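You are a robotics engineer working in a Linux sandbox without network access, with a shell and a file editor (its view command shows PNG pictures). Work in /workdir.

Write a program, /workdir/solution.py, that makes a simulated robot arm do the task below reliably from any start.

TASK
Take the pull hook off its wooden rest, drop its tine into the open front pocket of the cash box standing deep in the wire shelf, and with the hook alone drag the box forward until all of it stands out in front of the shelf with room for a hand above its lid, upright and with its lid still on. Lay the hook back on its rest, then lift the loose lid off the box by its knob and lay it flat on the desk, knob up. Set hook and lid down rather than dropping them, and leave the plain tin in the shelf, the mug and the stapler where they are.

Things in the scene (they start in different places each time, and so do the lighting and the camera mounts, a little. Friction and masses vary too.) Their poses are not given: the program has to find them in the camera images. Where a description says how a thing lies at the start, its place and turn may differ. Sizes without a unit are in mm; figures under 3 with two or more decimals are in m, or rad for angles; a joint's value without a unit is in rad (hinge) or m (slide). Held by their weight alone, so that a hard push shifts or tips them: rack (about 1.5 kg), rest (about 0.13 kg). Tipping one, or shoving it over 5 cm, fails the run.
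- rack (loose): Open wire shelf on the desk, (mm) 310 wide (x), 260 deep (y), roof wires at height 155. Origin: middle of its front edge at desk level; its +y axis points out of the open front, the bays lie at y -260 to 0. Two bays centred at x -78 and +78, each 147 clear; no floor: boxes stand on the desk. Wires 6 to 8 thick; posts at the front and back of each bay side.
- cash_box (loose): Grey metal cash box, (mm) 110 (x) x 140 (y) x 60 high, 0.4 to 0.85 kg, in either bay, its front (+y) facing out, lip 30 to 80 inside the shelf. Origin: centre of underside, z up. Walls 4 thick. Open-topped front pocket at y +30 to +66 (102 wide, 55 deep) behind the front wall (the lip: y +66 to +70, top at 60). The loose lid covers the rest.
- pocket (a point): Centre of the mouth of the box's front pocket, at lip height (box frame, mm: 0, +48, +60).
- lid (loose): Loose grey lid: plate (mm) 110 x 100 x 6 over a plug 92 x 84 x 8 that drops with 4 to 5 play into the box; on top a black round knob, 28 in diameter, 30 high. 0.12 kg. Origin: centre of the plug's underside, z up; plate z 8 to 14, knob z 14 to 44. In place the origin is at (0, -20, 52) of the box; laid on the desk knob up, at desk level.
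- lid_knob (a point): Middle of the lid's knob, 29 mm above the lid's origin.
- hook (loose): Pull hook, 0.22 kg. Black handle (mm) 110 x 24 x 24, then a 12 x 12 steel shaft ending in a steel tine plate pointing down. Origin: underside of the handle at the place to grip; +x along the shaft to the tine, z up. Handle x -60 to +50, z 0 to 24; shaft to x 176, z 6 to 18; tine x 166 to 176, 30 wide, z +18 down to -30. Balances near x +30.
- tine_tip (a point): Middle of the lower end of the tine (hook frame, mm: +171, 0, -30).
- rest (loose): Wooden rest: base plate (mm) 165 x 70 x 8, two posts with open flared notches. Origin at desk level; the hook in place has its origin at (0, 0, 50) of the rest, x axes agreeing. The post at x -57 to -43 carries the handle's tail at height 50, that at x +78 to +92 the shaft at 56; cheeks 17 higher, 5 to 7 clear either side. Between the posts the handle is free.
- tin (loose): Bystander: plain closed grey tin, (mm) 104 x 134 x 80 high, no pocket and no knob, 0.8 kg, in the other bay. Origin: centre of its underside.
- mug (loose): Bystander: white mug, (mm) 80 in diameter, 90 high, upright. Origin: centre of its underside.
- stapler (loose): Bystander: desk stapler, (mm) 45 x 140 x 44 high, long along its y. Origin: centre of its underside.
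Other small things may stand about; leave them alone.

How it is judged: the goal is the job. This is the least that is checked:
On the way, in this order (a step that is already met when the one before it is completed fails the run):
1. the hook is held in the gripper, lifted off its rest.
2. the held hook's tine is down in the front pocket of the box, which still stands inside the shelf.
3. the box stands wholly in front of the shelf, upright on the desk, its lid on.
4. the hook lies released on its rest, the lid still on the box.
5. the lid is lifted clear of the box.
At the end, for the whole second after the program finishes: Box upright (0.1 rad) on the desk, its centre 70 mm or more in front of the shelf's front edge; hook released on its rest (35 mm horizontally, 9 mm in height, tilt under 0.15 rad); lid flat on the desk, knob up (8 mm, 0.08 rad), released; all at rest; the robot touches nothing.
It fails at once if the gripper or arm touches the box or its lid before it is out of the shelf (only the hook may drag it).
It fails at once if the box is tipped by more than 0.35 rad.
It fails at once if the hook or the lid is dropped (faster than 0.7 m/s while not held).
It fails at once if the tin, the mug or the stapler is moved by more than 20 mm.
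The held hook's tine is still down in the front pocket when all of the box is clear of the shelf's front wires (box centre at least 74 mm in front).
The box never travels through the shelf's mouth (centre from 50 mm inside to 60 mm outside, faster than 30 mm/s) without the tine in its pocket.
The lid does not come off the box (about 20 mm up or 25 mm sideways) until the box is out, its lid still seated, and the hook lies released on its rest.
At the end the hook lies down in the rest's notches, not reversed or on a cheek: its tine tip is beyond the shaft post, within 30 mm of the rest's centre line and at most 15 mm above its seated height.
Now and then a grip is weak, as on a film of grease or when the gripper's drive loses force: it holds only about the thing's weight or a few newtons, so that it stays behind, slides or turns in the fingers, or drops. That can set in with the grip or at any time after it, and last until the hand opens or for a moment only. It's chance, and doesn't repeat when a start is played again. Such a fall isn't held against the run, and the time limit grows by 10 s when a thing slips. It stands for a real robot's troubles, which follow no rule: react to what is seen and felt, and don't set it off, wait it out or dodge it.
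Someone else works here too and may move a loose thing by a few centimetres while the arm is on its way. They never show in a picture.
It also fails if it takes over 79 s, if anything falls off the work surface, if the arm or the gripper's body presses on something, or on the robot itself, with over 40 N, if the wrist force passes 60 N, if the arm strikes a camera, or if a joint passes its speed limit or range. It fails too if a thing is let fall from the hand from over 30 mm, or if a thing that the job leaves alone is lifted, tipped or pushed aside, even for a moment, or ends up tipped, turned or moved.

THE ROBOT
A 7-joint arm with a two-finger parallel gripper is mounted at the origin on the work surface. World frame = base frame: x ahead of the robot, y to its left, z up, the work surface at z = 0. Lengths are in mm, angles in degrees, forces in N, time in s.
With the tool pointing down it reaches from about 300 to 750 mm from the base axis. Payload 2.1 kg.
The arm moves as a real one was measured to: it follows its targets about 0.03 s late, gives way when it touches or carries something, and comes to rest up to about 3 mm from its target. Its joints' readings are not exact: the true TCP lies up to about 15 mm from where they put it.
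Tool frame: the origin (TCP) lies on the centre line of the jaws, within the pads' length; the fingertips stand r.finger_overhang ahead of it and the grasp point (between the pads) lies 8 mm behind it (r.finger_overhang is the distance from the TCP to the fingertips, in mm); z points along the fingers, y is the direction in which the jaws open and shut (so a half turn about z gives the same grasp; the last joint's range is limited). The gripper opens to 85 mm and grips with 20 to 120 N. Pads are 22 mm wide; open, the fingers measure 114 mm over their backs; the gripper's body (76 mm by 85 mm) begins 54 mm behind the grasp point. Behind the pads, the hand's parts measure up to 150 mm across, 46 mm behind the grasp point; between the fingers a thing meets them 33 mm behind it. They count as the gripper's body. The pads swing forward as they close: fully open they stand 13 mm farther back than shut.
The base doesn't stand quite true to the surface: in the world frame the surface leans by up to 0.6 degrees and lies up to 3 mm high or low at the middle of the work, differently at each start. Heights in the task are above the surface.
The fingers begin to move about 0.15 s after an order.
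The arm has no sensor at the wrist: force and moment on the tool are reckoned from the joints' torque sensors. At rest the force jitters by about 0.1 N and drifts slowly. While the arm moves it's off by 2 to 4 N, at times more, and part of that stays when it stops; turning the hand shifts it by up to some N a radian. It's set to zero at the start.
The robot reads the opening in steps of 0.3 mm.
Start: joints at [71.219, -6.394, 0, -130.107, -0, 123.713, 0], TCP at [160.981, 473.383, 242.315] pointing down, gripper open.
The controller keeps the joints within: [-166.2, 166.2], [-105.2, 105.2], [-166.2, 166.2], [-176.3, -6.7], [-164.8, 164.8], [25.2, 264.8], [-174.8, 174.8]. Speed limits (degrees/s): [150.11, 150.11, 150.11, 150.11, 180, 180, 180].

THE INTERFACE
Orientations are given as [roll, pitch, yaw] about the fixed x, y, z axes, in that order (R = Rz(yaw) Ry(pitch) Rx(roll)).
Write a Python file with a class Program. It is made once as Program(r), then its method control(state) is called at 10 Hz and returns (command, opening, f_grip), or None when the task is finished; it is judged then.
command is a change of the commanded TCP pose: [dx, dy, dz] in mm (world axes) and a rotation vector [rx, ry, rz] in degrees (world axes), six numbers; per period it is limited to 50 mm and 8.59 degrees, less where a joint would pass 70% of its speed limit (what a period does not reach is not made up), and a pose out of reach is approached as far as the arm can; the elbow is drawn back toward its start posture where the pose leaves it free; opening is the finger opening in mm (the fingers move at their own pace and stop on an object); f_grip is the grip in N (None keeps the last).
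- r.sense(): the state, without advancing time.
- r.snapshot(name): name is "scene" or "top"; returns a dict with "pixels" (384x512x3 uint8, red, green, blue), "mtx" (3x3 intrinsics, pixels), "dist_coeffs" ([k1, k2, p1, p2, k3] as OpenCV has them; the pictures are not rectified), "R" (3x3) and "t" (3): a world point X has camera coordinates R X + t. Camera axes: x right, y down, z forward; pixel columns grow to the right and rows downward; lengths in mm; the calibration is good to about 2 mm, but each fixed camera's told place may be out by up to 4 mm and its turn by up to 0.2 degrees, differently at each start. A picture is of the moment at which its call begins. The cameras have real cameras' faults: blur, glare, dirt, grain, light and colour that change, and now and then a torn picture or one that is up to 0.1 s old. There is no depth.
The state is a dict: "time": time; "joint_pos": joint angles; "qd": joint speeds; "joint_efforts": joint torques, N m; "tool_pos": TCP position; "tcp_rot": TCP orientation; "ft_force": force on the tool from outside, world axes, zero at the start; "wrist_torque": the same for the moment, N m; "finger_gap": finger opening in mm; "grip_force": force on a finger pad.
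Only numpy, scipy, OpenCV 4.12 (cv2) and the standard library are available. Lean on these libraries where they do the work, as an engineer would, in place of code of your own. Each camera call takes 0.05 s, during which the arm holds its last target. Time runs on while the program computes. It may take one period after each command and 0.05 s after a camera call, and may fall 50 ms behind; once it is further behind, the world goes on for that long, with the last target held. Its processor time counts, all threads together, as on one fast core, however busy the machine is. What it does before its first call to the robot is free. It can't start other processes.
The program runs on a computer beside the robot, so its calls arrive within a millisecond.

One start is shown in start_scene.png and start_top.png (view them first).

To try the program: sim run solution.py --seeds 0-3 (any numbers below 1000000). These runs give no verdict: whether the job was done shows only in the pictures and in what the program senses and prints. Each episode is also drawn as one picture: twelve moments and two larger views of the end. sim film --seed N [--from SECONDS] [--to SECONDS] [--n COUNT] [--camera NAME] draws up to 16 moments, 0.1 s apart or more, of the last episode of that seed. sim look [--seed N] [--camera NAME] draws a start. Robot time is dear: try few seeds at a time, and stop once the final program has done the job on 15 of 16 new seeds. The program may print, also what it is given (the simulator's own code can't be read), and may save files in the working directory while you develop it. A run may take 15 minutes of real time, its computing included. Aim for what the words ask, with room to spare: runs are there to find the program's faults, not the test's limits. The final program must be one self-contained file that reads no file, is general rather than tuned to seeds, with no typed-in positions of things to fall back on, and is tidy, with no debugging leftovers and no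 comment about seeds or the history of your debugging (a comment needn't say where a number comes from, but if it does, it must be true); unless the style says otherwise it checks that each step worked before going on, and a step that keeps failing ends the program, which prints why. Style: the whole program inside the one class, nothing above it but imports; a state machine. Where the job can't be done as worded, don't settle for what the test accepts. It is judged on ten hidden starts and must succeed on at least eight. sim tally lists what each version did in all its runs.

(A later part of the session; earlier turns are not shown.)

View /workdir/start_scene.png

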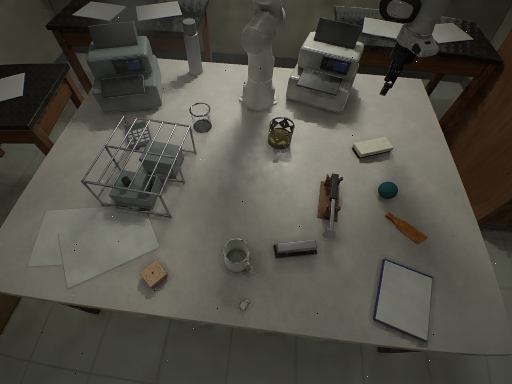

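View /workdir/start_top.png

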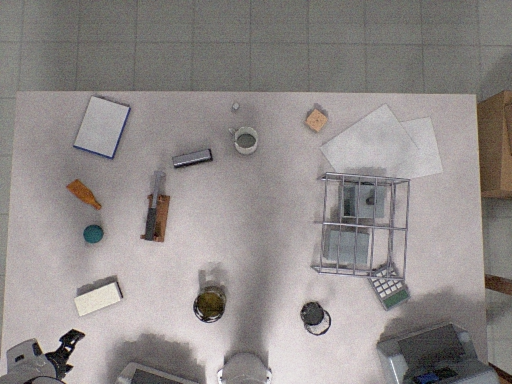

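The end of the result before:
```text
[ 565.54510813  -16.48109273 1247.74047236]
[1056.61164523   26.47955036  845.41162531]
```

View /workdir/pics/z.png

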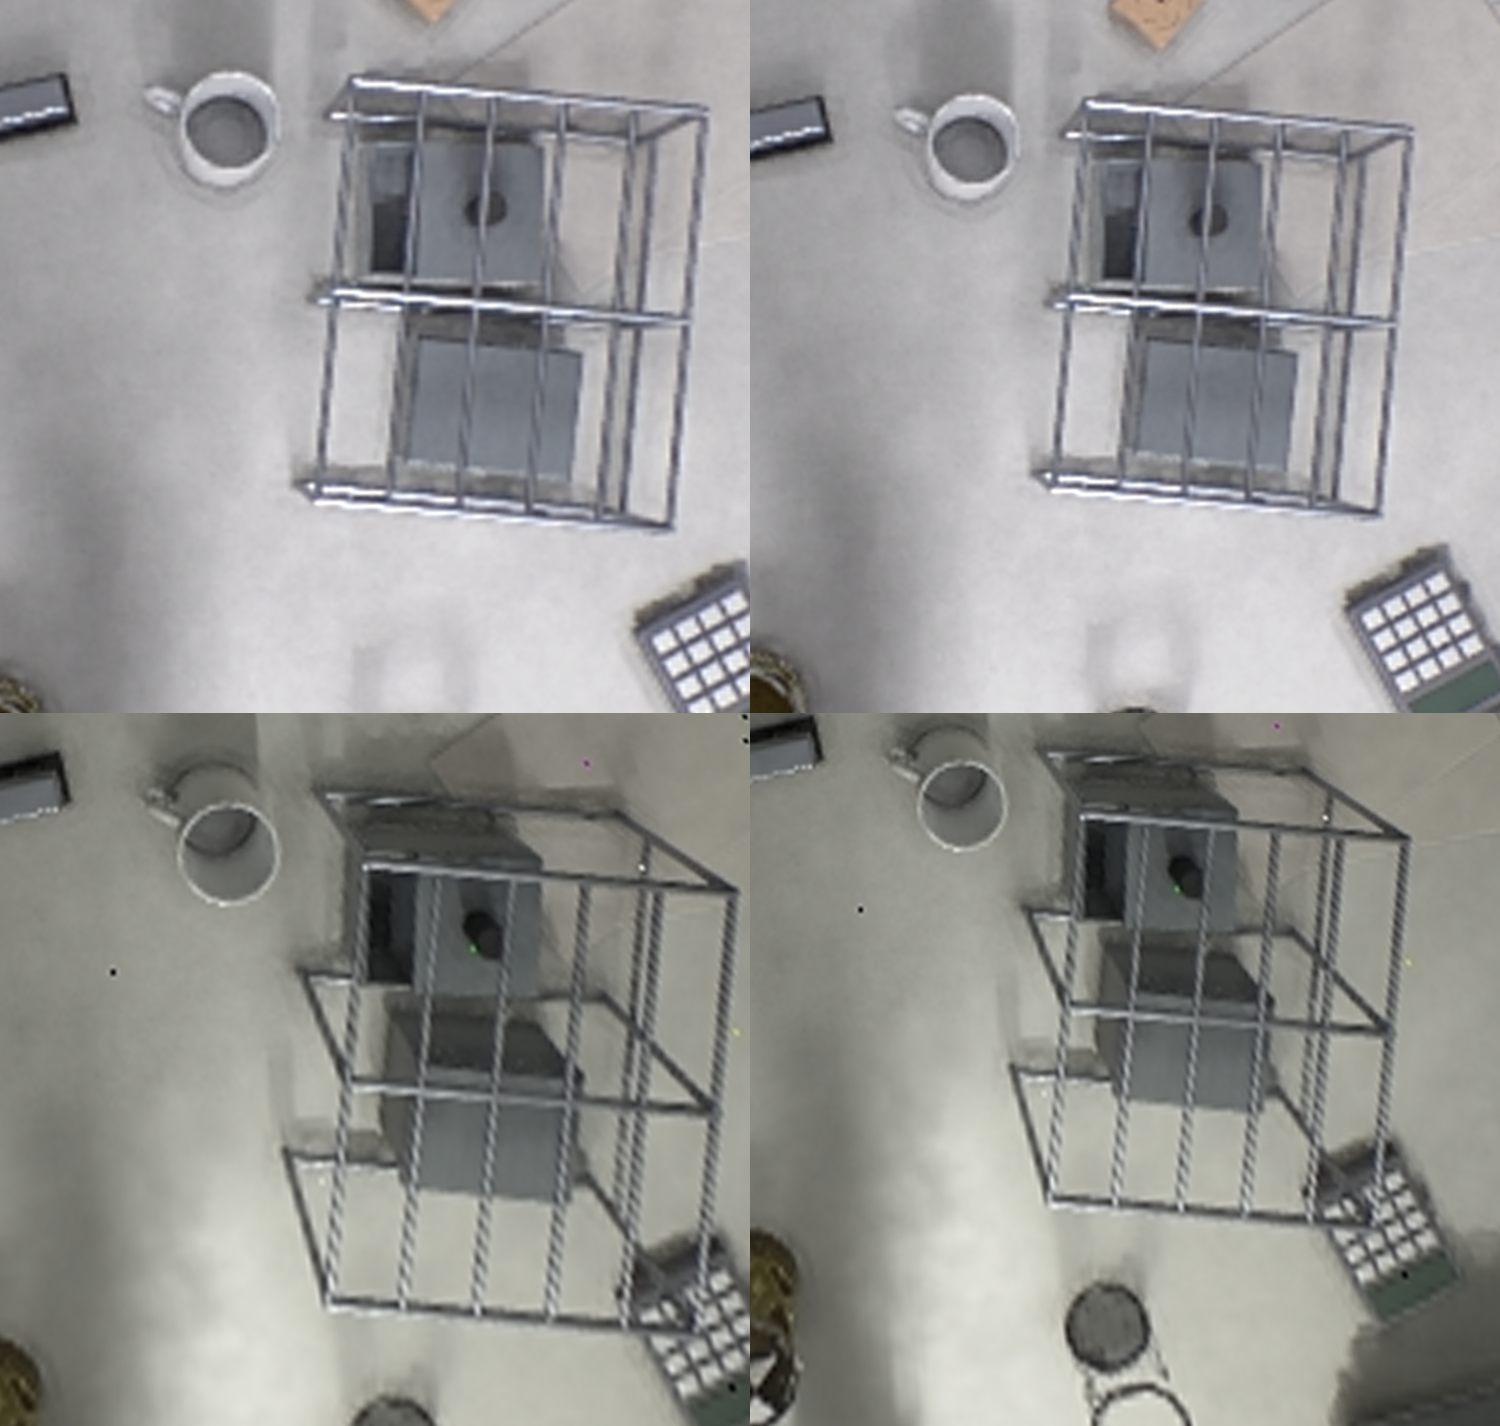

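```bash
cd /workdir/dev; cat > vis.py <<'E'
import itertools

import cv2
import numpy as np
from scipy.spatial import ConvexHull
from scipy.spatial.transform import Rotation


class Program:
    # Tones: (brightness against the desk, brownness). NaN marks a shiny or unknown finish.
    DESK, BLACK, GREY, SHADE, WOOD = (1., 0.), (.2, 0.), (.62, 0.), (.25, 0.), (.5, 1.)
    SHINY = (np.nan, 0.)
    AREA = (200., 860., -560., 560.)    # x and y bounds of what the arm can work on
    CELL = 3.                           # mm per pixel of a plan view

    def __init__(self, r):
        cv2.setNumThreads(1)
        self.r = r
        self.rng = np.random.default_rng(0)
        self.build_models()
        self.maps = {}
        self.anchors = []

    # ------------------------------------------------------------------ geometry

    @staticmethod
    def pose(x=0., y=0., z=0., yaw=0., pitch=0., roll=0.):
        T = np.eye(4)
        T[:3, :3] = Rotation.from_euler("xyz", [roll, pitch, yaw], degrees=True).as_matrix()
        T[:3, 3] = x, y, z
        return T

    @staticmethod
    def apply(T, points):
        return np.asarray(points, float) @ T[:3, :3].T + T[:3, 3]

    @staticmethod
    def angles(T):
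        """Roll, pitch and yaw of a pose."""
        return Rotation.from_matrix(T[:3, :3]).as_euler("xyz", degrees=True)

    # ------------------------------------------------------------------ models

    @staticmethod
    def block(x, y, z):
        return np.array(list(itertools.product(x, y, z)), float)

    @staticmethod
    def drum(radius, z, y=0., sides=12):
        a = np.arange(sides) * 2 * np.pi / sides
        return np.array([[radius * np.cos(t), y + radius * np.sin(t), h] for t in a for h in z])

    @staticmethod
    def model(parts, spacing):
        """Turn (corner points, tone) convex parts into face planes and points along edges."""
        planes, first, tones, points, along, owner = [], [], [], [], [], []
        for k, (corners, tone) in enumerate(parts):
            hull = ConvexHull(corners)
            first.append(len(planes))
            planes.extend(np.unique(hull.equations.round(5), axis=0))
            tones.append(tone)
            for i, j in itertools.product(range(len(hull.simplices)), range(3)):
                other = hull.neighbors[i, j]
                if other < i or hull.equations[i, :3] @ hull.equations[other, :3] > .999:
                    continue
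                a, b = corners[np.delete(hull.simplices[i], j)]
                length = np.linalg.norm(b - a)
                count = int(round(length / spacing))
                for s in (np.arange(count) + .5) / max(count, 1):
                    points.append(a + s * (b - a))
                    along.append((b - a) / length)
                    owner.append(k)
        return dict(planes=np.array(planes), first=np.array(first), tones=np.array(tones),
                    points=np.array(points), along=np.array(along), owner=np.array(owner))

    def build_models(self):
        B = self.block
        hook = [(B((-60, 50), (-12, 12), (0, 24)), self.BLACK),
                (B((50, 166), (-6, 6), (6, 18)), self.SHINY),
                (B((166, 176), (-15, 15), (-30, 18)), self.SHINY)]
        rest = [(B((-65, 100), (-35, 35), (0, 8)), self.WOOD)]
        for x, seat, gap in (((-57, -43), 50, 17), ((78, 92), 56, 11)):
            rest.append((B(x, (-gap - 4, gap + 4), (8, seat)), self.WOOD))
            for s in (-1, 1):
                cheek = [B(x, (s * (gap + out), s * (gap + out + 7)), (z,))
                         for out, z in ((-1, seat), (8, seat + 17))]
                rest.append((np.vstack(cheek), self.WOOD))
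        body = [(B((-55, 55), (-70, 30), (0, 60)), self.GREY),
                (B((-55, 55), (66, 70), (0, 60)), self.GREY),
                (B((-55, -51), (30, 66), (0, 60)), self.GREY),
                (B((51, 55), (30, 66), (0, 60)), self.GREY),
                (B((-51, 51), (30, 66), (0, 58)), self.SHADE)]
        lid = [(B((-55, 55), (-50, 50), (8, 14)), self.GREY), (self.drum(14.3, (14, 44)), self.BLACK)]
        w = np.array([-2.5, 2.5])
        rack = [(B((-155, 155), y + w, 155 + w), self.SHINY) for y in np.linspace(-4, -256, 6)]
        rack += [(B((-155, 155), -256 + w, z + w), self.SHINY) for z in (40,)]
        for x in (-155, 0, 155):
            rack += [(B(x + w, (-256, -4), z + w), self.SHINY) for z in (4, 155)]
            rack += [(B(x + w, y + w, (4, 155)), self.SHINY) for y in (-4, -256)]
        self.hook_model = self.model(hook, 5)
        self.rest_model = self.model(rest, 6)
        self.cradled_model = self.model(rest + [(c + (0, 0, 50), t) for c, t in hook], 6)
        self.lid_model = self.model(lid, 5)
        self.box_model = self.model(body + [(c + (0, -20, 52), t) for c, t in lid], 7)
        self.rack_model = self.model(rack, 22)

    # ------------------------------------------------------------------ vision

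    def look(self, frames=3):
        """Take both cameras' pictures; the median of three drops grain and torn frames."""
        views = []
        for name in ("top", "scene"):
            shots = [self.r.snapshot(name) for _ in range(frames)]
            shot, pixels = shots[0], shots[0]["pixels"]
            if frames == 3:
                a, b, c = (s["pixels"] for s in shots)
                pixels = np.maximum(np.minimum(a, b), np.minimum(np.maximum(a, b), c))
            K = np.array(shot["mtx"], float)
            if name not in self.maps:
                self.maps[name] = cv2.initUndistortRectifyMap(
                    K, np.array(shot["dist_coeffs"]), None, K, pixels.shape[1::-1], cv2.CV_32FC1)
            rgb = cv2.remap(pixels, *self.maps[name], cv2.INTER_CUBIC).astype(np.float32)
            grey = cv2.cvtColor(rgb, cv2.COLOR_RGB2GRAY)
            desk = cv2.blur(cv2.dilate(cv2.blur(grey, (5, 5)), np.ones((31, 31), np.uint8)), (31, 31))
            brown = (rgb[..., 0] - rgb[..., 2]) / (grey + .2 * desk + 1)
            image = cv2.merge([grey / (desk + 1), brown])
            R, t = np.array(shot["R"], float), np.array(shot["t"], float)
            views.append(dict(name=name, M=K @ R, eye=-R.T @ t, told=-R.T @ t, rgb=rgb,
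                              sharp=cv2.GaussianBlur(image, (0, 0), .5),
                              soft=cv2.GaussianBlur(image, (0, 0), 1.3)))
        return views

    def register(self, views, near):
        """Shift the scene camera so that it agrees with the top camera around a place."""
        if self.anchors:
            places, shifts = map(np.array, zip(*self.anchors))
            weights = 1 / (np.linalg.norm(places[:, :2] - near[:2], axis=1) + 30) ** 2
            views[1]["eye"] = views[1]["told"] + weights @ shifts / weights.sum()

    @staticmethod
    def project(view, points):
        h = (points - view["eye"]) @ view["M"].T
        return h[..., :2] / h[..., 2:]

    def cast(self, view, pixels, bodies):
        """Cast rays at posed models; gives per ray the depth, body, part and tone it meets."""
        rays = np.c_[pixels, np.ones(len(pixels))] @ np.linalg.inv(view["M"]).T
        n = np.arange(len(rays))
        depth, body, part = np.full(len(n), np.inf), np.full(len(n), -1), np.full(len(n), -1)
        tone = np.tile(self.DESK, (len(n), 1))
        for k, (model, T) in enumerate(bodies):
            normals = model["planes"][:, :3] @ T[:3, :3].T
            height = normals @ (view["eye"] - T[:3, 3]) + model["planes"][:, 3]
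            slope = rays @ normals.T + 1e-12
            t = -height / slope
            entering = np.where(slope < 0, t, -np.inf)
            enter = np.maximum.reduceat(entering, model["first"], axis=1)
            leave = np.minimum.reduceat(np.where(slope > 0, t, np.inf), model["first"], axis=1)
            enter[enter >= leave] = np.inf
            nearest = enter.argmin(1)
            d = enter[n, nearest]
            hit = d < depth
            face = (entering == d[:, None]).argmax(1)[hit]
            depth[hit], body[hit], part[hit] = d[hit], k, nearest[hit]
            tone[hit] = model["tones"][nearest[hit]]
            tone[hit, 0] *= np.where(normals[face, 2] > .7, 1., .7)
        return depth, body, part, tone

    def outline(self, view, model, T, others):
        """The model's edge points that a view should show, their normals and their contrast."""
        points = self.apply(T, model["points"])
        uv = self.project(view, points)
        tangent = self.project(view, points + model["along"] @ T[:3, :3].T) - uv
        length = np.linalg.norm(tangent, axis=1) + 1e-9
        normal = tangent[:, ::-1] * (1, -1) / length[:, None]
        own_depth = (points - view["eye"]) @ view["M"][2]
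        bodies = [(model, T)] + list(others)
        keep, tones = np.zeros(len(uv), bool), []
        clear = length > .08
        for side in (1, -1):
            depth, body, part, tone = self.cast(view, uv + .6 * side * normal, bodies)
            keep |= (body == 0) & (part == model["owner"])
            clear &= (depth > own_depth - 3) | ((body == 0) & (part == model["owner"]))
            tones.append(tone)
        contrast = tones[0] - tones[1]
        shiny = np.isnan(contrast[:, 0])
        contrast[shiny, 0] = 0
        size = np.linalg.norm(contrast, axis=1)
        keep &= clear & (shiny | (size > .1))
        contrast /= size[:, None] + 1e-9
        weight = np.where(shiny, .6, np.clip(size / .5, .3, 1.))
        return [a[keep].astype(np.float32) for a in (model["points"], normal, contrast, shiny, weight)]

    def agreement(self, view, edges, poses, level):
        """Weighted sum, per pose, of how well the picture shows the expected edges."""
        points, normal, contrast, shiny, weight = edges
        if not len(points):
            return np.zeros(len(poses))
        A = (view["M"] @ poses[:, :3, :3]).astype(np.float32)
        b = ((poses[:, :3, 3] - view["eye"]) @ view["M"].T).astype(np.float32)
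        h = (A.reshape(-1, 3) @ points.T).reshape(len(poses), 3, -1) + b[:, :, None]
        u, v = h[:, 0] / h[:, 2], h[:, 1] / h[:, 2]
        du, dv = normal.T * (.8 if level == "sharp" else 1.8)
        step = (cv2.remap(view[level], u + du, v + dv, cv2.INTER_LINEAR)
                - cv2.remap(view[level], u - du, v - dv, cv2.INTER_LINEAR))
        signed = step[..., 0] * contrast[:, 0] + step[..., 1] * contrast[:, 1]
        response = np.where(shiny > 0, np.abs(step[..., 0]), signed)
        return response / (np.abs(response) + .2) @ weight

    @staticmethod
    def nudge(T, steps, pivot):
        """Poses reached from T by steps (mm and degrees, its own axes) about a pivot."""
        D = np.tile(np.eye(4), (len(steps), 1, 1))
        D[:, :3, :3] = Rotation.from_rotvec(steps[:, 3:], degrees=True).as_matrix()
        D[:, :3, 3] = steps[:, :3] + pivot - D[:, :3, :3] @ pivot
        return T @ D

    def search(self, views, model, T, spread, level, others=(), count=120, rounds=6):
        """Cross-entropy search for the pose near T that the pictures agree with best."""
        edges = [self.outline(v, model, T, others) for v in views]
        total = sum(e[4].sum() for e in edges) + 5
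        pivot = model["points"].mean(0)
        spread = np.array(spread, float)
        mean, root = np.zeros(6), np.diag(spread)
        best, best_score = mean, -1.
        for i in range(rounds):
            steps = mean + self.rng.standard_normal((count * (2 if i == 0 else 1), 6)) @ root.T
            steps[:2] = mean, best
            poses = self.nudge(T, steps, pivot)
            score = sum(self.agreement(v, e, poses, level) for v, e in zip(views, edges)) / total
            order = np.argsort(-score)[:12]
            best, best_score = steps[order[0]], score[order[0]]
            weights = np.log(12.5 / np.arange(1, 13))
            weights /= weights.sum()
            mean = weights @ steps[order]
            centred = steps[order] - mean
            cov = .85 * (centred.T * weights) @ centred + .15 * root @ root.T
            root = np.linalg.cholesky(cov + 1e-12 * np.eye(6))
        return self.nudge(T, best[None], pivot)[0], best_score

    def fit(self, views, model, T, spread, others=(), count=120):
        """Coarse then fine search; spread is the doubt in x, y, z, roll, pitch and yaw."""
        T, _ = self.search(views, model, T, spread, "soft", others, count, 5)
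        fine = np.minimum(spread, (2, 2, 2, 3, 1.2, 1.2))
        return self.search(views, model, T, fine, "sharp", others, 80)

    def plan_view(self, view, z, level="sharp"):
        """A picture as it lies on the plane at height z: rows are x, columns y."""
        x0, x1, y0, y1 = self.AREA
        grid = np.array([[0, self.CELL, x0], [self.CELL, 0, y0], [0, 0, z]])
        grid[:, 2] -= view["eye"]
        size = int((y1 - y0) / self.CELL), int((x1 - x0) / self.CELL)
        return cv2.warpPerspective(view[level], view["M"] @ grid, size, borderMode=cv2.BORDER_REPLICATE,
                                   flags=cv2.INTER_LINEAR | cv2.WARP_INVERSE_MAP)

    def cell_place(self, index):
        return np.array(self.AREA[::2]) + self.CELL * np.array(index)

    def stencil(self, rectangles, yaw, radius):
        """Mean-taking kernel over rectangles (x range, y range) turned by yaw."""
        n = int(radius / self.CELL)
        kernel = np.zeros((2 * n + 1, 2 * n + 1), np.uint8)
        turn = self.pose(yaw=yaw)
        for x, y in rectangles:
            corners = self.apply(turn, self.block(x, y, (0,))[[0, 1, 3, 2]])[:, 1::-1] / self.CELL + n
            cv2.fillConvexPoly(kernel, (corners * 16).round().astype(np.int32), 1, cv2.LINE_8, 4)
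        return kernel.astype(np.float32) / kernel.sum()

    def peaks(self, scores, yaws, count, apart=40):
        """The best few (x, y, yaw) of a stack of plan-view scores, one layer per yaw."""
        best, which = scores.max(0), scores.argmax(0)
        found = []
        for _ in range(count):
            i, j = np.unravel_index(best.argmax(), best.shape)
            found.append((*self.cell_place((i, j)), yaws[which[i, j]]))
            cv2.circle(best, (int(j), int(i)), int(apart / self.CELL), -1e9, -1)
        return found

    def find_rack(self, views):
        """Match the roof's grid of wires, then tell front from back with the whole model."""
        ridges = []
        for view in views:
            grey = self.plan_view(view, 155)[..., 0]
            ridge = cv2.GaussianBlur(np.abs(grey - cv2.medianBlur(grey, 5)), (0, 0), 1.)
            ridges.append(np.minimum(ridge, .08))
        ridge = cv2.GaussianBlur(np.sqrt(ridges[0] * ridges[1]), (0, 0), 1.)
        wires = [((-155, 155), (y, y)) for y in np.linspace(-126, 126, 6)]
        wires += [((x, x), (-126, 126)) for x in (-155, 0, 155)]
        ridge -= cv2.blur(ridge, (15, 15))
        yaws = np.arange(-90, 90, 4.)
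        scores = np.array([cv2.filter2D(ridge, -1, self.stencil(wires, a, 205), borderType=cv2.BORDER_CONSTANT)
                           for a in yaws])
        x, y, yaw = self.peaks(scores, yaws, 1)[0]
        fits = [self.search(views, self.rack_model, self.pose(x, y, 0, yaw + flip) @ self.pose(y=130),
                            (3, 3, 0, 0, 0, 1.2), "sharp", count=50, rounds=5) for flip in (0, 180)]
        return max(fits, key=lambda f: f[1])

    def find_box(self, views, rack):
        """Try the box all over both bays."""
        fits = []
        for bay in (-78, 78):
            T = rack @ self.pose(bay, -125)
            grid = itertools.product(range(-20, 21, 5), range(-60, 61, 4), [0], [0], [0], (-6, 0, 6))
            poses = self.nudge(T, np.array(list(grid), float), np.zeros(3))
            score = sum(self.agreement(v, self.outline(v, self.box_model, T, ()), poses, "soft") for v in views)
            fits.append(self.fit(views, self.box_model, poses[score.argmax()], (3, 3, 0, 0, 0, 2.5),
                                 [(self.rack_model, rack)], 60))
        self.dbg = [f[1] for f in fits]
        return max(fits, key=lambda f: f[1])

    def find_rest(self, views, model):
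        """Match the brown base plate, then try the model on it both ways round."""
        brown = np.minimum(*(self.plan_view(v, 8)[..., 1] - np.median(self.plan_view(v, 8)[..., 1]) for v in views))
        brown = np.clip(brown, 0, .3)
        yaws = np.arange(-90, 90, 12.)
        scores = np.array([cv2.filter2D(brown, -1, self.stencil([((-82, 82), (-35, 35))], a, 92)) for a in yaws])
        fits = [self.search(views, model, self.pose(x, y, 0, yaw + flip) @ self.pose(-17.5), (7, 9, 0, 0, 0, 6),
                            "soft", count=60, rounds=4)
                for x, y, yaw in self.peaks(scores, yaws, 3, 70) for flip in (0, 180)]
        self.dbg = [f[1] for f in fits]
        return self.fit(views, model, max(fits, key=lambda f: f[1])[0], (3, 3, 0, 0, 0, 2), count=60)

    def anchor(self, views, model, T):
        """Fit a thing standing on the desk in each camera alone, and note how they differ."""
        fits = []
        for view in views:
            view["eye"] = view["told"]
            fits.append(self.fit([view], model, T, (4, 4, 0, 0, 0, 1), count=50)[0])
        centre = model["points"].mean(0)
        top, scene = (self.apply(F, centre) for F in fits)
        self.anchors.append((top, top - scene))
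        return fits[0]

    def find_mug(self, views):
        """The best round rim of the mug's size and height that both cameras show."""
        a = np.arange(32) * np.pi / 16
        n = 18
        total = []
        for view in views:
            grey = self.plan_view(view, 90)[..., 0]
            gx, gy = cv2.Sobel(grey, -1, 0, 1, scale=.25), cv2.Sobel(grey, -1, 1, 0, scale=.25)
            ring = np.zeros_like(grey)
            for t in a:
                c, s = float(np.cos(t)), float(np.sin(t))
                radial, across = np.abs(gx * c + gy * s), np.abs(gy * c - gx * s)
                edge = cv2.blur(np.clip(radial - across, -.06, .06), (2, 2))
                move = np.float32([[1, 0, -38 * s / self.CELL - .5], [0, 1, -38 * c / self.CELL - .5]])
                ring += cv2.warpAffine(edge, move, grey.shape[::-1])
            total.append(ring / (.06 * len(a)))
        score = np.minimum(*total)
        self.dbg = score
        return self.peaks(score[None], [0], 3, 60)
E
cat > t1.py <<'E'
import sys,time,pickle,cv2,numpy as np
from vis import Program
np.set_printoptions(precision=2,suppress=True,linewidth=200)
class Fake:
    def __init__(s,d): s.d=d; s.k=0
    def snapshot(s,n): s.k+=1; return s.d[n][s.k%3]
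def draw(p,view,bodies,centre,h=60,k=4):
    c=p.project(view,np.array(centre,float)).round()
    im=cv2.getRectSubPix(view['rgb'],(2*h+1,2*h+1),tuple(map(float,c)))[...,::-1]
    im=np.clip(im*230/np.percentile(im,98),0,255).astype(np.uint8)
    im=cv2.resize(im,None,fx=k,fy=k,interpolation=cv2.INTER_CUBIC)
    for i,(m,T) in enumerate(bodies):
        e=p.outline(view,m,T,[])
        for u in p.project(view,p.apply(T,e[0])):
            q=((u-c+h+.5)*k-.5).round().astype(int); cv2.circle(im,tuple(map(int,q)),1 if k>3 else 0,[(0,0,255),(0,255,0),(255,255,0)][i%3],-1)
    return im
if __name__=='__main__':
  rows=[]
  for i in eval(sys.argv[1]):
    p=Program(Fake(pickle.load(open(f'../data/c{i}.pkl','rb'))))
    t=[time.process_time()]; tick=lambda:t.append(time.process_time())
    v=p.look(); tick()
    rack,s1=p.find_rack(v); tick()
    rest,s3=p.find_rest(v,p.cradled_model); d3=p.dbg; tick()
    rack=p.anchor(v,p.rack_model,rack); rest=p.anchor(v,p.cradled_model,rest); tick()
    p.register(v,rack[:3,3])
    box,s2=p.find_box(v,rack); d2=p.dbg; tick()
    mugs=p.find_mug(v); tick()
    f=lambda T:np.array([*T[:2,3],p.angles(T)[2]]).round(1)
    ms=[round(float(p.dbg[int((m[0]-200)/3),int((m[1]+560)/3)]),2) for m in mugs]
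    b=np.linalg.inv(rack)@box
    print(i,'rack',f(rack),'%.2f'%s1,'box',f(b),np.array(d2),'rest',f(rest),'%.2f'%s3,np.sort(d3)[-2:],'sh',p.anchors[0][1][:2],p.anchors[1][1][:2])
    print('     mug',np.array(mugs)[:,:2].ravel(),ms,'inrack',p.apply(np.linalg.inv(rack),[*mugs[0][:2],0])[:2],np.diff(t))
    col=[draw(p,w,[(p.rack_model,rack),(p.box_model,box)],p.apply(rack,[0,-130,80])) for w in v]
    p.register(v,rest[:3,3])
    col+=[draw(p,w,[(p.cradled_model,rest)],p.apply(rest,[50,0,40]),h=40,k=6)[:484,:484] for w in v]
    rows.append(np.hstack(col))
  cv2.imwrite('../pics/z.png',np.vstack(rows[:3]))
E
python3 t1.py 'range(16)'
```

View /workdir/pics/z.png

```text
0 rack [ 497.  -141.8   -6.7] 0.34 box [ 87.7 -99.7   5.6] [0.18 0.19] rest [462.8 338.2 -13.9] 0.35 [0.29 0.4 ] sh [11.88  2.52] [13.1  -0.11]
     mug [ 758.  -35.  257.  133.  578. -251.] [0.81, 0.45, 0.34] inrack [246.82 136.38] [0.03 0.27 0.22 0.18 0.21 0.13]
1 rack [ 552.4 -115.2    6.4] 0.36 box [  74.6 -148.7   -0.6] [0.2  0.31] rest [421.6 400.6   7.4] 0.33 [0.28 0.39] sh [-8.36  3.66] [-5.37  7.6 ]
     mug [ 743.   -8.  254.  121.  422. -155.] [0.73, 0.44, 0.38] inrack [201.36  85.26] [0.02 0.25 0.24 0.16 0.22 0.13]
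2 rack [ 539.5 -231.8   -5.6] 0.34 box [  81.1 -112.8   -3.8] [0.13 0.24] rest [515.6 205.3  -4. ] 0.44 [0.38 0.49] sh [ 5.55 -5.1 ] [ 5.06 -2.1 ]
     mug [ 824.  -74.  248.   97.  230. -227.] [0.55, 0.43, 0.36] inrack [267.76 184.74] [0.01 0.25 0.25 0.15 0.22 0.13]
3 rack [ 523.4 -235.7    0.4] 0.35 box [  87.2 -142.    -3. ] [0.13 0.26] rest [480.8 365.3 -14.3] 0.40 [0.31 0.43] sh [-3.71 -2.47] [-1.69 -1.16]
     mug [ 770.   -5.  245.   97.  224. -224.] [0.62, 0.45, 0.34] inrack [248.41 228.74] [0.01 0.26 0.27 0.19 0.22 0.13]
4 rack [ 514.1 -359.2  174.2] 0.34 box [  98.1 -123.8   -1.3] [0.12 0.17] rest [457.  357.1   5.9] 0.35 [0.28 0.41] sh [ 7.99 -1.41] [ 5.56 -3.19]
     mug [ 770.   -5.  242.  100.  620. -233.] [0.61, 0.45, 0.41] inrack [-218.68 -378.28] [0.01 0.25 0.25 0.19 0.21 0.14]
5 rack [ 567.7 -193.1   -3.1] 0.35 box [ -80.3 -128.3   -3.9] [0.28 0.17] rest [426.6 297.7   1.8] 0.39 [0.26 0.42] sh [ 0.96 -2.09] [3.86 0.36]
     mug [ 809.  -68.  506.  487.  347. -458.] [0.66, 0.4, 0.36] inrack [234.18 138.09] [0.02 0.26 0.24 0.15 0.21 0.11]
6 rack [ 616.7 -241.5   -1.2] 0.39 box [ -69.6 -119.2   -1.3] [0.3  0.11] rest [430.4 304.1   3.7] 0.38 [0.29 0.43] sh [1.   0.12] [-1.08 -2.77]
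     mug [ 743.  -83.  254.  127.  206. -245.] [0.82, 0.4, 0.36] inrack [123.07 161.1 ] [0.03 0.23 0.23 0.14 0.21 0.13]
7 rack [ 503.8 -103.    -5.3] 0.38 box [  89.1 -121.     5.4] [0.15 0.24] rest [391.1 414.5  -7.4] 0.35 [0.26 0.38] sh [ 5.99 -6.85] [ 2.74 -4.55]
     mug [ 800.  -35.  581. -230.  251.   97.] [0.75, 0.39, 0.38] inrack [288.66  95.13] [0.03 0.23 0.23 0.17 0.22 0.13]
8 rack [ 538.6 -122.3    4.1] 0.39 box [ -61.7 -131.    -1.9] [0.32 0.13] rest [390.8 444.5  11.8] 0.35 [0.29 0.39] sh [ 0.69 -1.41] [-5.46  2.09]
     mug [ 758.  -65.  278.  118.  350. -467.] [0.71, 0.38, 0.37] inrack [222.95  41.61] [0.01 0.26 0.25 0.18 0.22 0.13]
9 rack [ 645.9 -268.9    3.5] 0.30 box [ -80.9 -106.1    3.6] [0.25 0.08] rest [425.2 429.5  -5.8] 0.33 [0.24 0.36] sh [ 6.92 -0.37] [ 8.84 -2.59]
     mug [ 800.  -17.  245.  103.  350. -464.] [0.6, 0.41, 0.38] inrack [169.28 241.92] [0.01 0.26 0.25 0.16 0.23 0.13]
10 rack [ 612.6 -153.7   -5.2] 0.37 box [ 97.6 -99.5   3.9] [0.17 0.2 ] rest [425.7 247.8  -8.1] 0.42 [0.35 0.47] sh [ 1.29 -0.13] [ 1.48 -3.64]
     mug [ 752.  -83.  698. -362.  257.  130.] [0.8, 0.41, 0.41] inrack [132.5   82.95] [0.01 0.25 0.24 0.19 0.24 0.13]
11 rack [ 525.4 -216.3   -7.4] 0.31 box [ -81.9 -103.1   -1.7] [0.3  0.11] rest [532.2 240.5  14.2] 0.38 [0.29 0.41] sh [-7.83 -0.53] [-4.    1.19]
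     mug [ 749.  -95.  251.  127.  584. -437.] [0.6, 0.4, 0.35] inrack [206.14 148.94] [0.01 0.26 0.25 0.17 0.24 0.13]
12 rack [ 558.  -129.7   -4.2] 0.34 box [ 102.6 -103.4   15.6] [0.12 0.14] rest [198.5 110.1   5.3] 0.13 [0.16 0.17] sh [3.45 0.99] [-0.08  6.82]
     mug [ 791.    1.  275.  127.  224. -221.] [0.83, 0.41, 0.34] inrack [222.89 147.35] [0.01 0.28 0.29 0.2  0.27 0.13]
13 rack [ 551.4 -169.4   -3.7] 0.31 box [ 80.  -98.9  -1.7] [0.19 0.22] rest [477.3 335.6  -6.7] 0.34 [0.25 0.39] sh [-1.14  1.72] [4.21 1.15]
     mug [800. -65. 509. 490. 257. 133.] [0.7, 0.4, 0.4] inrack [241.29 120.32] [0.02 0.26 0.25 0.18 0.24 0.13]
14 rack [ 650.3 -190.7    4.7] 0.32 box [ -77.9 -114.4    1.8] [0.15 0.08] rest [420.3 438.1  -0.1] 0.34 [0.29 0.36] sh [  8.59 -10.38] [-0.01 -0.3 ]
     mug [ 776.  -41.  278.  112.  353. -470.] [0.51, 0.4, 0.36] inrack [137.52 138.87] [0.01 0.26 0.26 0.17 0.24 0.11]
15 rack [ 659.7 -288.3   -5.8] 0.35 box [ -78.9 -140.2   -1.8] [0.21 0.14] rest [411.6 262.1  -4.2] 0.40 [0.28 0.43] sh [ 3.55 -3.06] [-3.18  2.08]
     mug [ 812.  -62.  290. -491.  242.  100.] [0.81, 0.42, 0.41] inrack [128.57 240.57] [0.02 0.26 0.26 0.17 0.24 0.13]
```

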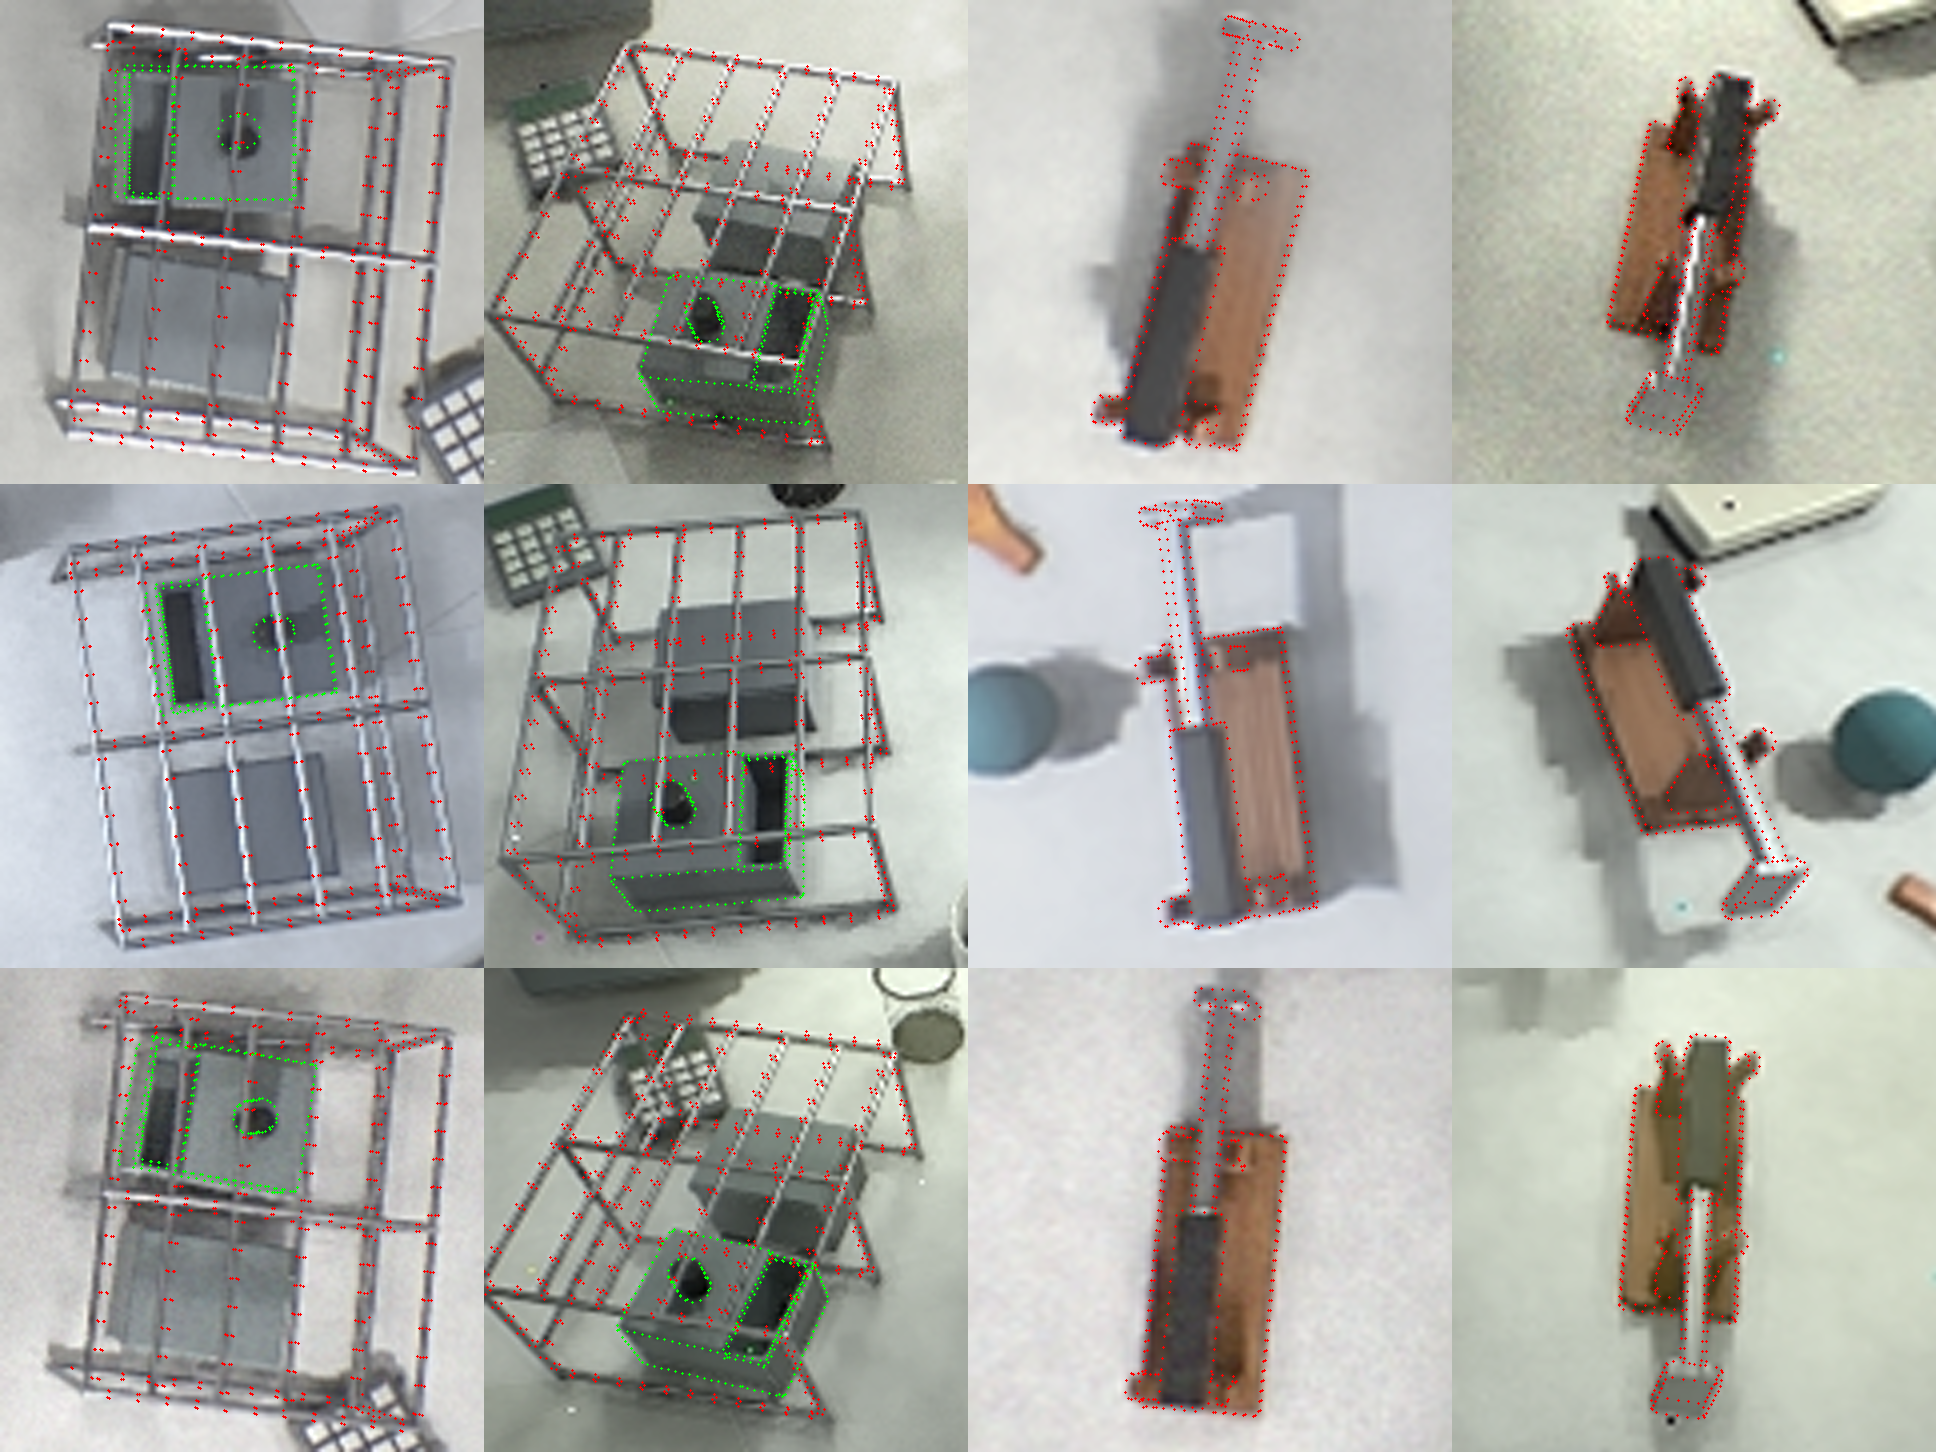

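```bash
cd /workdir/dev; python3 - <<'E'
import re
s=open('vis.py').read()
s=s.replace('''            image = cv2.merge([grey / (desk + 1), brown])
''','''            light = np.log(np.maximum(grey, 0) / (desk + 1) + .12)
            ridge = np.minimum(np.abs(light - cv2.medianBlur(light, 5)), .15)
            image = cv2.merge([light, brown])
''')
s=s.replace('''rgb=rgb,
''','''rgb=rgb,
                              ridge=cv2.GaussianBlur(ridge, (0, 0), .9),
''')
s=s.replace('''        w = np.array([-2.5, 2.5])
        rack = [(B((-155, 155), y + w, 155 + w), self.SHINY) for y in np.linspace(-4, -256, 6)]
        rack += [(B((-155, 155), -256 + w, z + w), self.SHINY) for z in (40,)]
        for x in (-155, 0, 155):
            rack += [(B(x + w, (-256, -4), z + w), self.SHINY) for z in (4, 155)]
            rack += [(B(x + w, y + w, (4, 155)), self.SHINY) for y in (-4, -256)]
''','''        wires = [((-155, y, 155), (155, y, 155)) for y in np.linspace(0, -260, 6)]
        for x in (-155, 0, 155):
            wires += [((x, 0, z), (x, -260, z)) for z in (4, 155)]
            wires += [((x, y, 4), (x, y, 155)) for y in (0, -260)]
        rack = [(B(*np.sort(wire, axis=0).T + (-3.5, 3.5)), self.SHINY) for wire in wires]
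''')
s=s.replace('''self.model(rack, 22)
''','''self.model(rack, 1000)
        self.rack_model["wires"] = np.vstack([np.linspace(a, b, 16)[1:-1] for a, b in wires])
''')
s=s.replace('''        points = self.apply(T, model["points"])
        uv =''','''        if "wires" in model:
            return [model["wires"].astype(np.float32), None, None, None, np.ones(len(model["wires"]))]
        points = self.apply(T, model["points"])
        uv =''')
s=s.replace('''        du, dv = normal''','''        if normal is None:
            return cv2.remap(view["ridge"], u, v, cv2.INTER_LINEAR) @ weight / .15
        du, dv = normal''')
s=s.replace('''pivot = model["points"].mean(0)''','''pivot = model["centre"]''').replace('centre = model["points"].mean(0)\n        top, scene = (self.apply(F, centre)','top, scene = (self.apply(F, model["centre"])')
s=s.replace('''owner=np.array(owner))''','''owner=np.array(owner),
                    centre=np.vstack([corners for corners, _ in parts]).mean(0))''')
s=s.replace('''        contrast = tones[0] - tones[1]
''','''        contrast = tones[0] - tones[1]
        contrast[:, 0] = np.log((tones[0][:, 0] + .12) / (tones[1][:, 0] + .12))
''').replace('size > .1)','size > .15)').replace('np.clip(size / .5, .3, 1.)','np.clip(size, .3, 1.)').replace('np.where(shiny, .6,','np.where(shiny, .5,').replace('(np.abs(response) + .2)','(np.abs(response) + .3)')
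s=s.replace('''        ridges = []
        for view in views:
            grey = self.plan_view(view, 155)[..., 0]
            ridge = cv2.GaussianBlur(np.abs(grey - cv2.medianBlur(grey, 5)), (0, 0), 1.)
            ridges.append(np.minimum(ridge, .08))
''','''        ridges = [self.plan_view(view, 155, "ridge") for view in views]
''').replace('-126, 126','-130, 130')
open('vis.py','w').write(s)
E
cat > t2.py <<'E'
from t1 import *
acc={}
for i in range(16):
    p=Program(Fake(pickle.load(open(f'../data/c{i}.pkl','rb'))))
    v=p.look(); rack,s=p.find_rack(v)
    if abs(p.angles(rack)[2])>90: rack=rack@p.pose(y=-260,yaw=180)
    rack=p.anchor(v,p.rack_model,rack); p.register(v,rack[:3,3])
    print(i,rack[:2,3],p.angles(rack)[2],s,p.anchors[0][1])
    for w in v:
      for nm,X in (('roof',np.stack(np.broadcast_arrays(np.arange(-200,200.)[:,None],np.arange(-340,60.)[None],155),-1)),
                 ('back',np.stack(np.broadcast_arrays(np.arange(-200,200.)[:,None],-260,np.arange(-100,300.)[None]),-1)),
                 ('floor',np.stack(np.broadcast_arrays(np.arange(-200,200.)[:,None],np.arange(-340,60.)[None],4),-1))):
        u=p.project(w,p.apply(rack,X)).astype(np.float32)
        acc[w['name'],nm]=acc.get((w['name'],nm),0)+cv2.remap(w['ridge'],u,None,cv2.INTER_CUBIC)/16
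from scipy.signal import find_peaks
for k,a in acc.items():
    print(k,find_peaks(a.mean(1),prominence=.004)[0]-200,find_peaks(a[60:340].mean(0),prominence=.004)[0]-(100 if k[1]=='back' else 340))
cv2.imwrite('../pics/z.png',np.vstack([np.hstack([acc[c,n]*2200 for n in ('roof','back','floor')]) for c in ('top','scene')]))
E
python3 t2.py
```

View /workdir/pics/z.png

```text
0 [ 497.49 -140.86] -6.2519223282214815 0.5750565983711229 [10.82  2.76  0.  ]
1 [ 550.62 -116.36] 6.253048216479892 0.5660352995710664 [-5.53  5.29 -0.  ]
2 [ 542.   -229.14] -5.190086049620783 0.5314892338443677 [ 5.6  -4.52 -0.  ]
3 [ 527.39 -234.7 ] 0.7602080270021774 0.5868974036903664 [-0.42 -2.37  0.  ]
4 [ 538.25 -101.67] -5.561909410960164 0.6145785021160797 [ 3.96  0.84 -0.  ]
5 [ 567.99 -191.08] -2.683852595923335 0.584778368921942 [-2.8   2.47  0.  ]
6 [ 618.73 -243.85] -1.4825343490762204 0.6274914883196686 [-0.84 -2.16  0.  ]
7 [499.87 -98.78] -3.3063771718126564 0.6419213225921103 [ 2.56 -2.54  0.  ]
8 [ 540.16 -123.03] 4.3463911074606525 0.61811004315223 [-2.91 -0.48  0.  ]
9 [ 639.98 -271.16] 3.814832424941382 0.49817359709249814 [ 5.83 -1.35  0.  ]
10 [ 613.13 -156.11] -4.403278416906837 0.6118211668709289 [-1.48 -3.95 -0.  ]
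11 [ 523.51 -216.69] -5.550204683375704 0.5021447692854427 [-0.56 -1.23 -0.  ]
12 [ 559.32 -130.23] -4.301468272612652 0.5585386144569401 [-0.51  2.08  0.  ]
13 [ 550.67 -170.93] -2.6576714374092583 0.5133835444154893 [ 6.91  1.11 -0.  ]
14 [ 645.82 -183.16] 4.609207681132794 0.5728497899722335 [-1.28 -0.7   0.  ]
15 [ 657.05 -288.3 ] -6.259528371426238 0.533216745155353 [-3.03 -0.27 -0.  ]
('top', 'roof') [-153   -1  132  154] [-259 -208 -155 -103  -52    0]
('top', 'back') [-157    2  156] [ 44 153]
('top', 'floor') [-155    0  155  177] [-315 -273 -195 -138  -78  -31]
('scene', 'roof') [-153  -39    2   30   80  156] [-259 -207 -156 -104  -52    0]
('scene', 'back') [-155   -1  154] [-38  49 153]
('scene', 'floor') [-159 -112   -5   77  153] [-287 -238 -173 -110  -75]
[ WARN:0@5.231] global loadsave.cpp:1063 imwrite_ Unsupported depth image for selected encoder is fallbacked to CV_8U.
```

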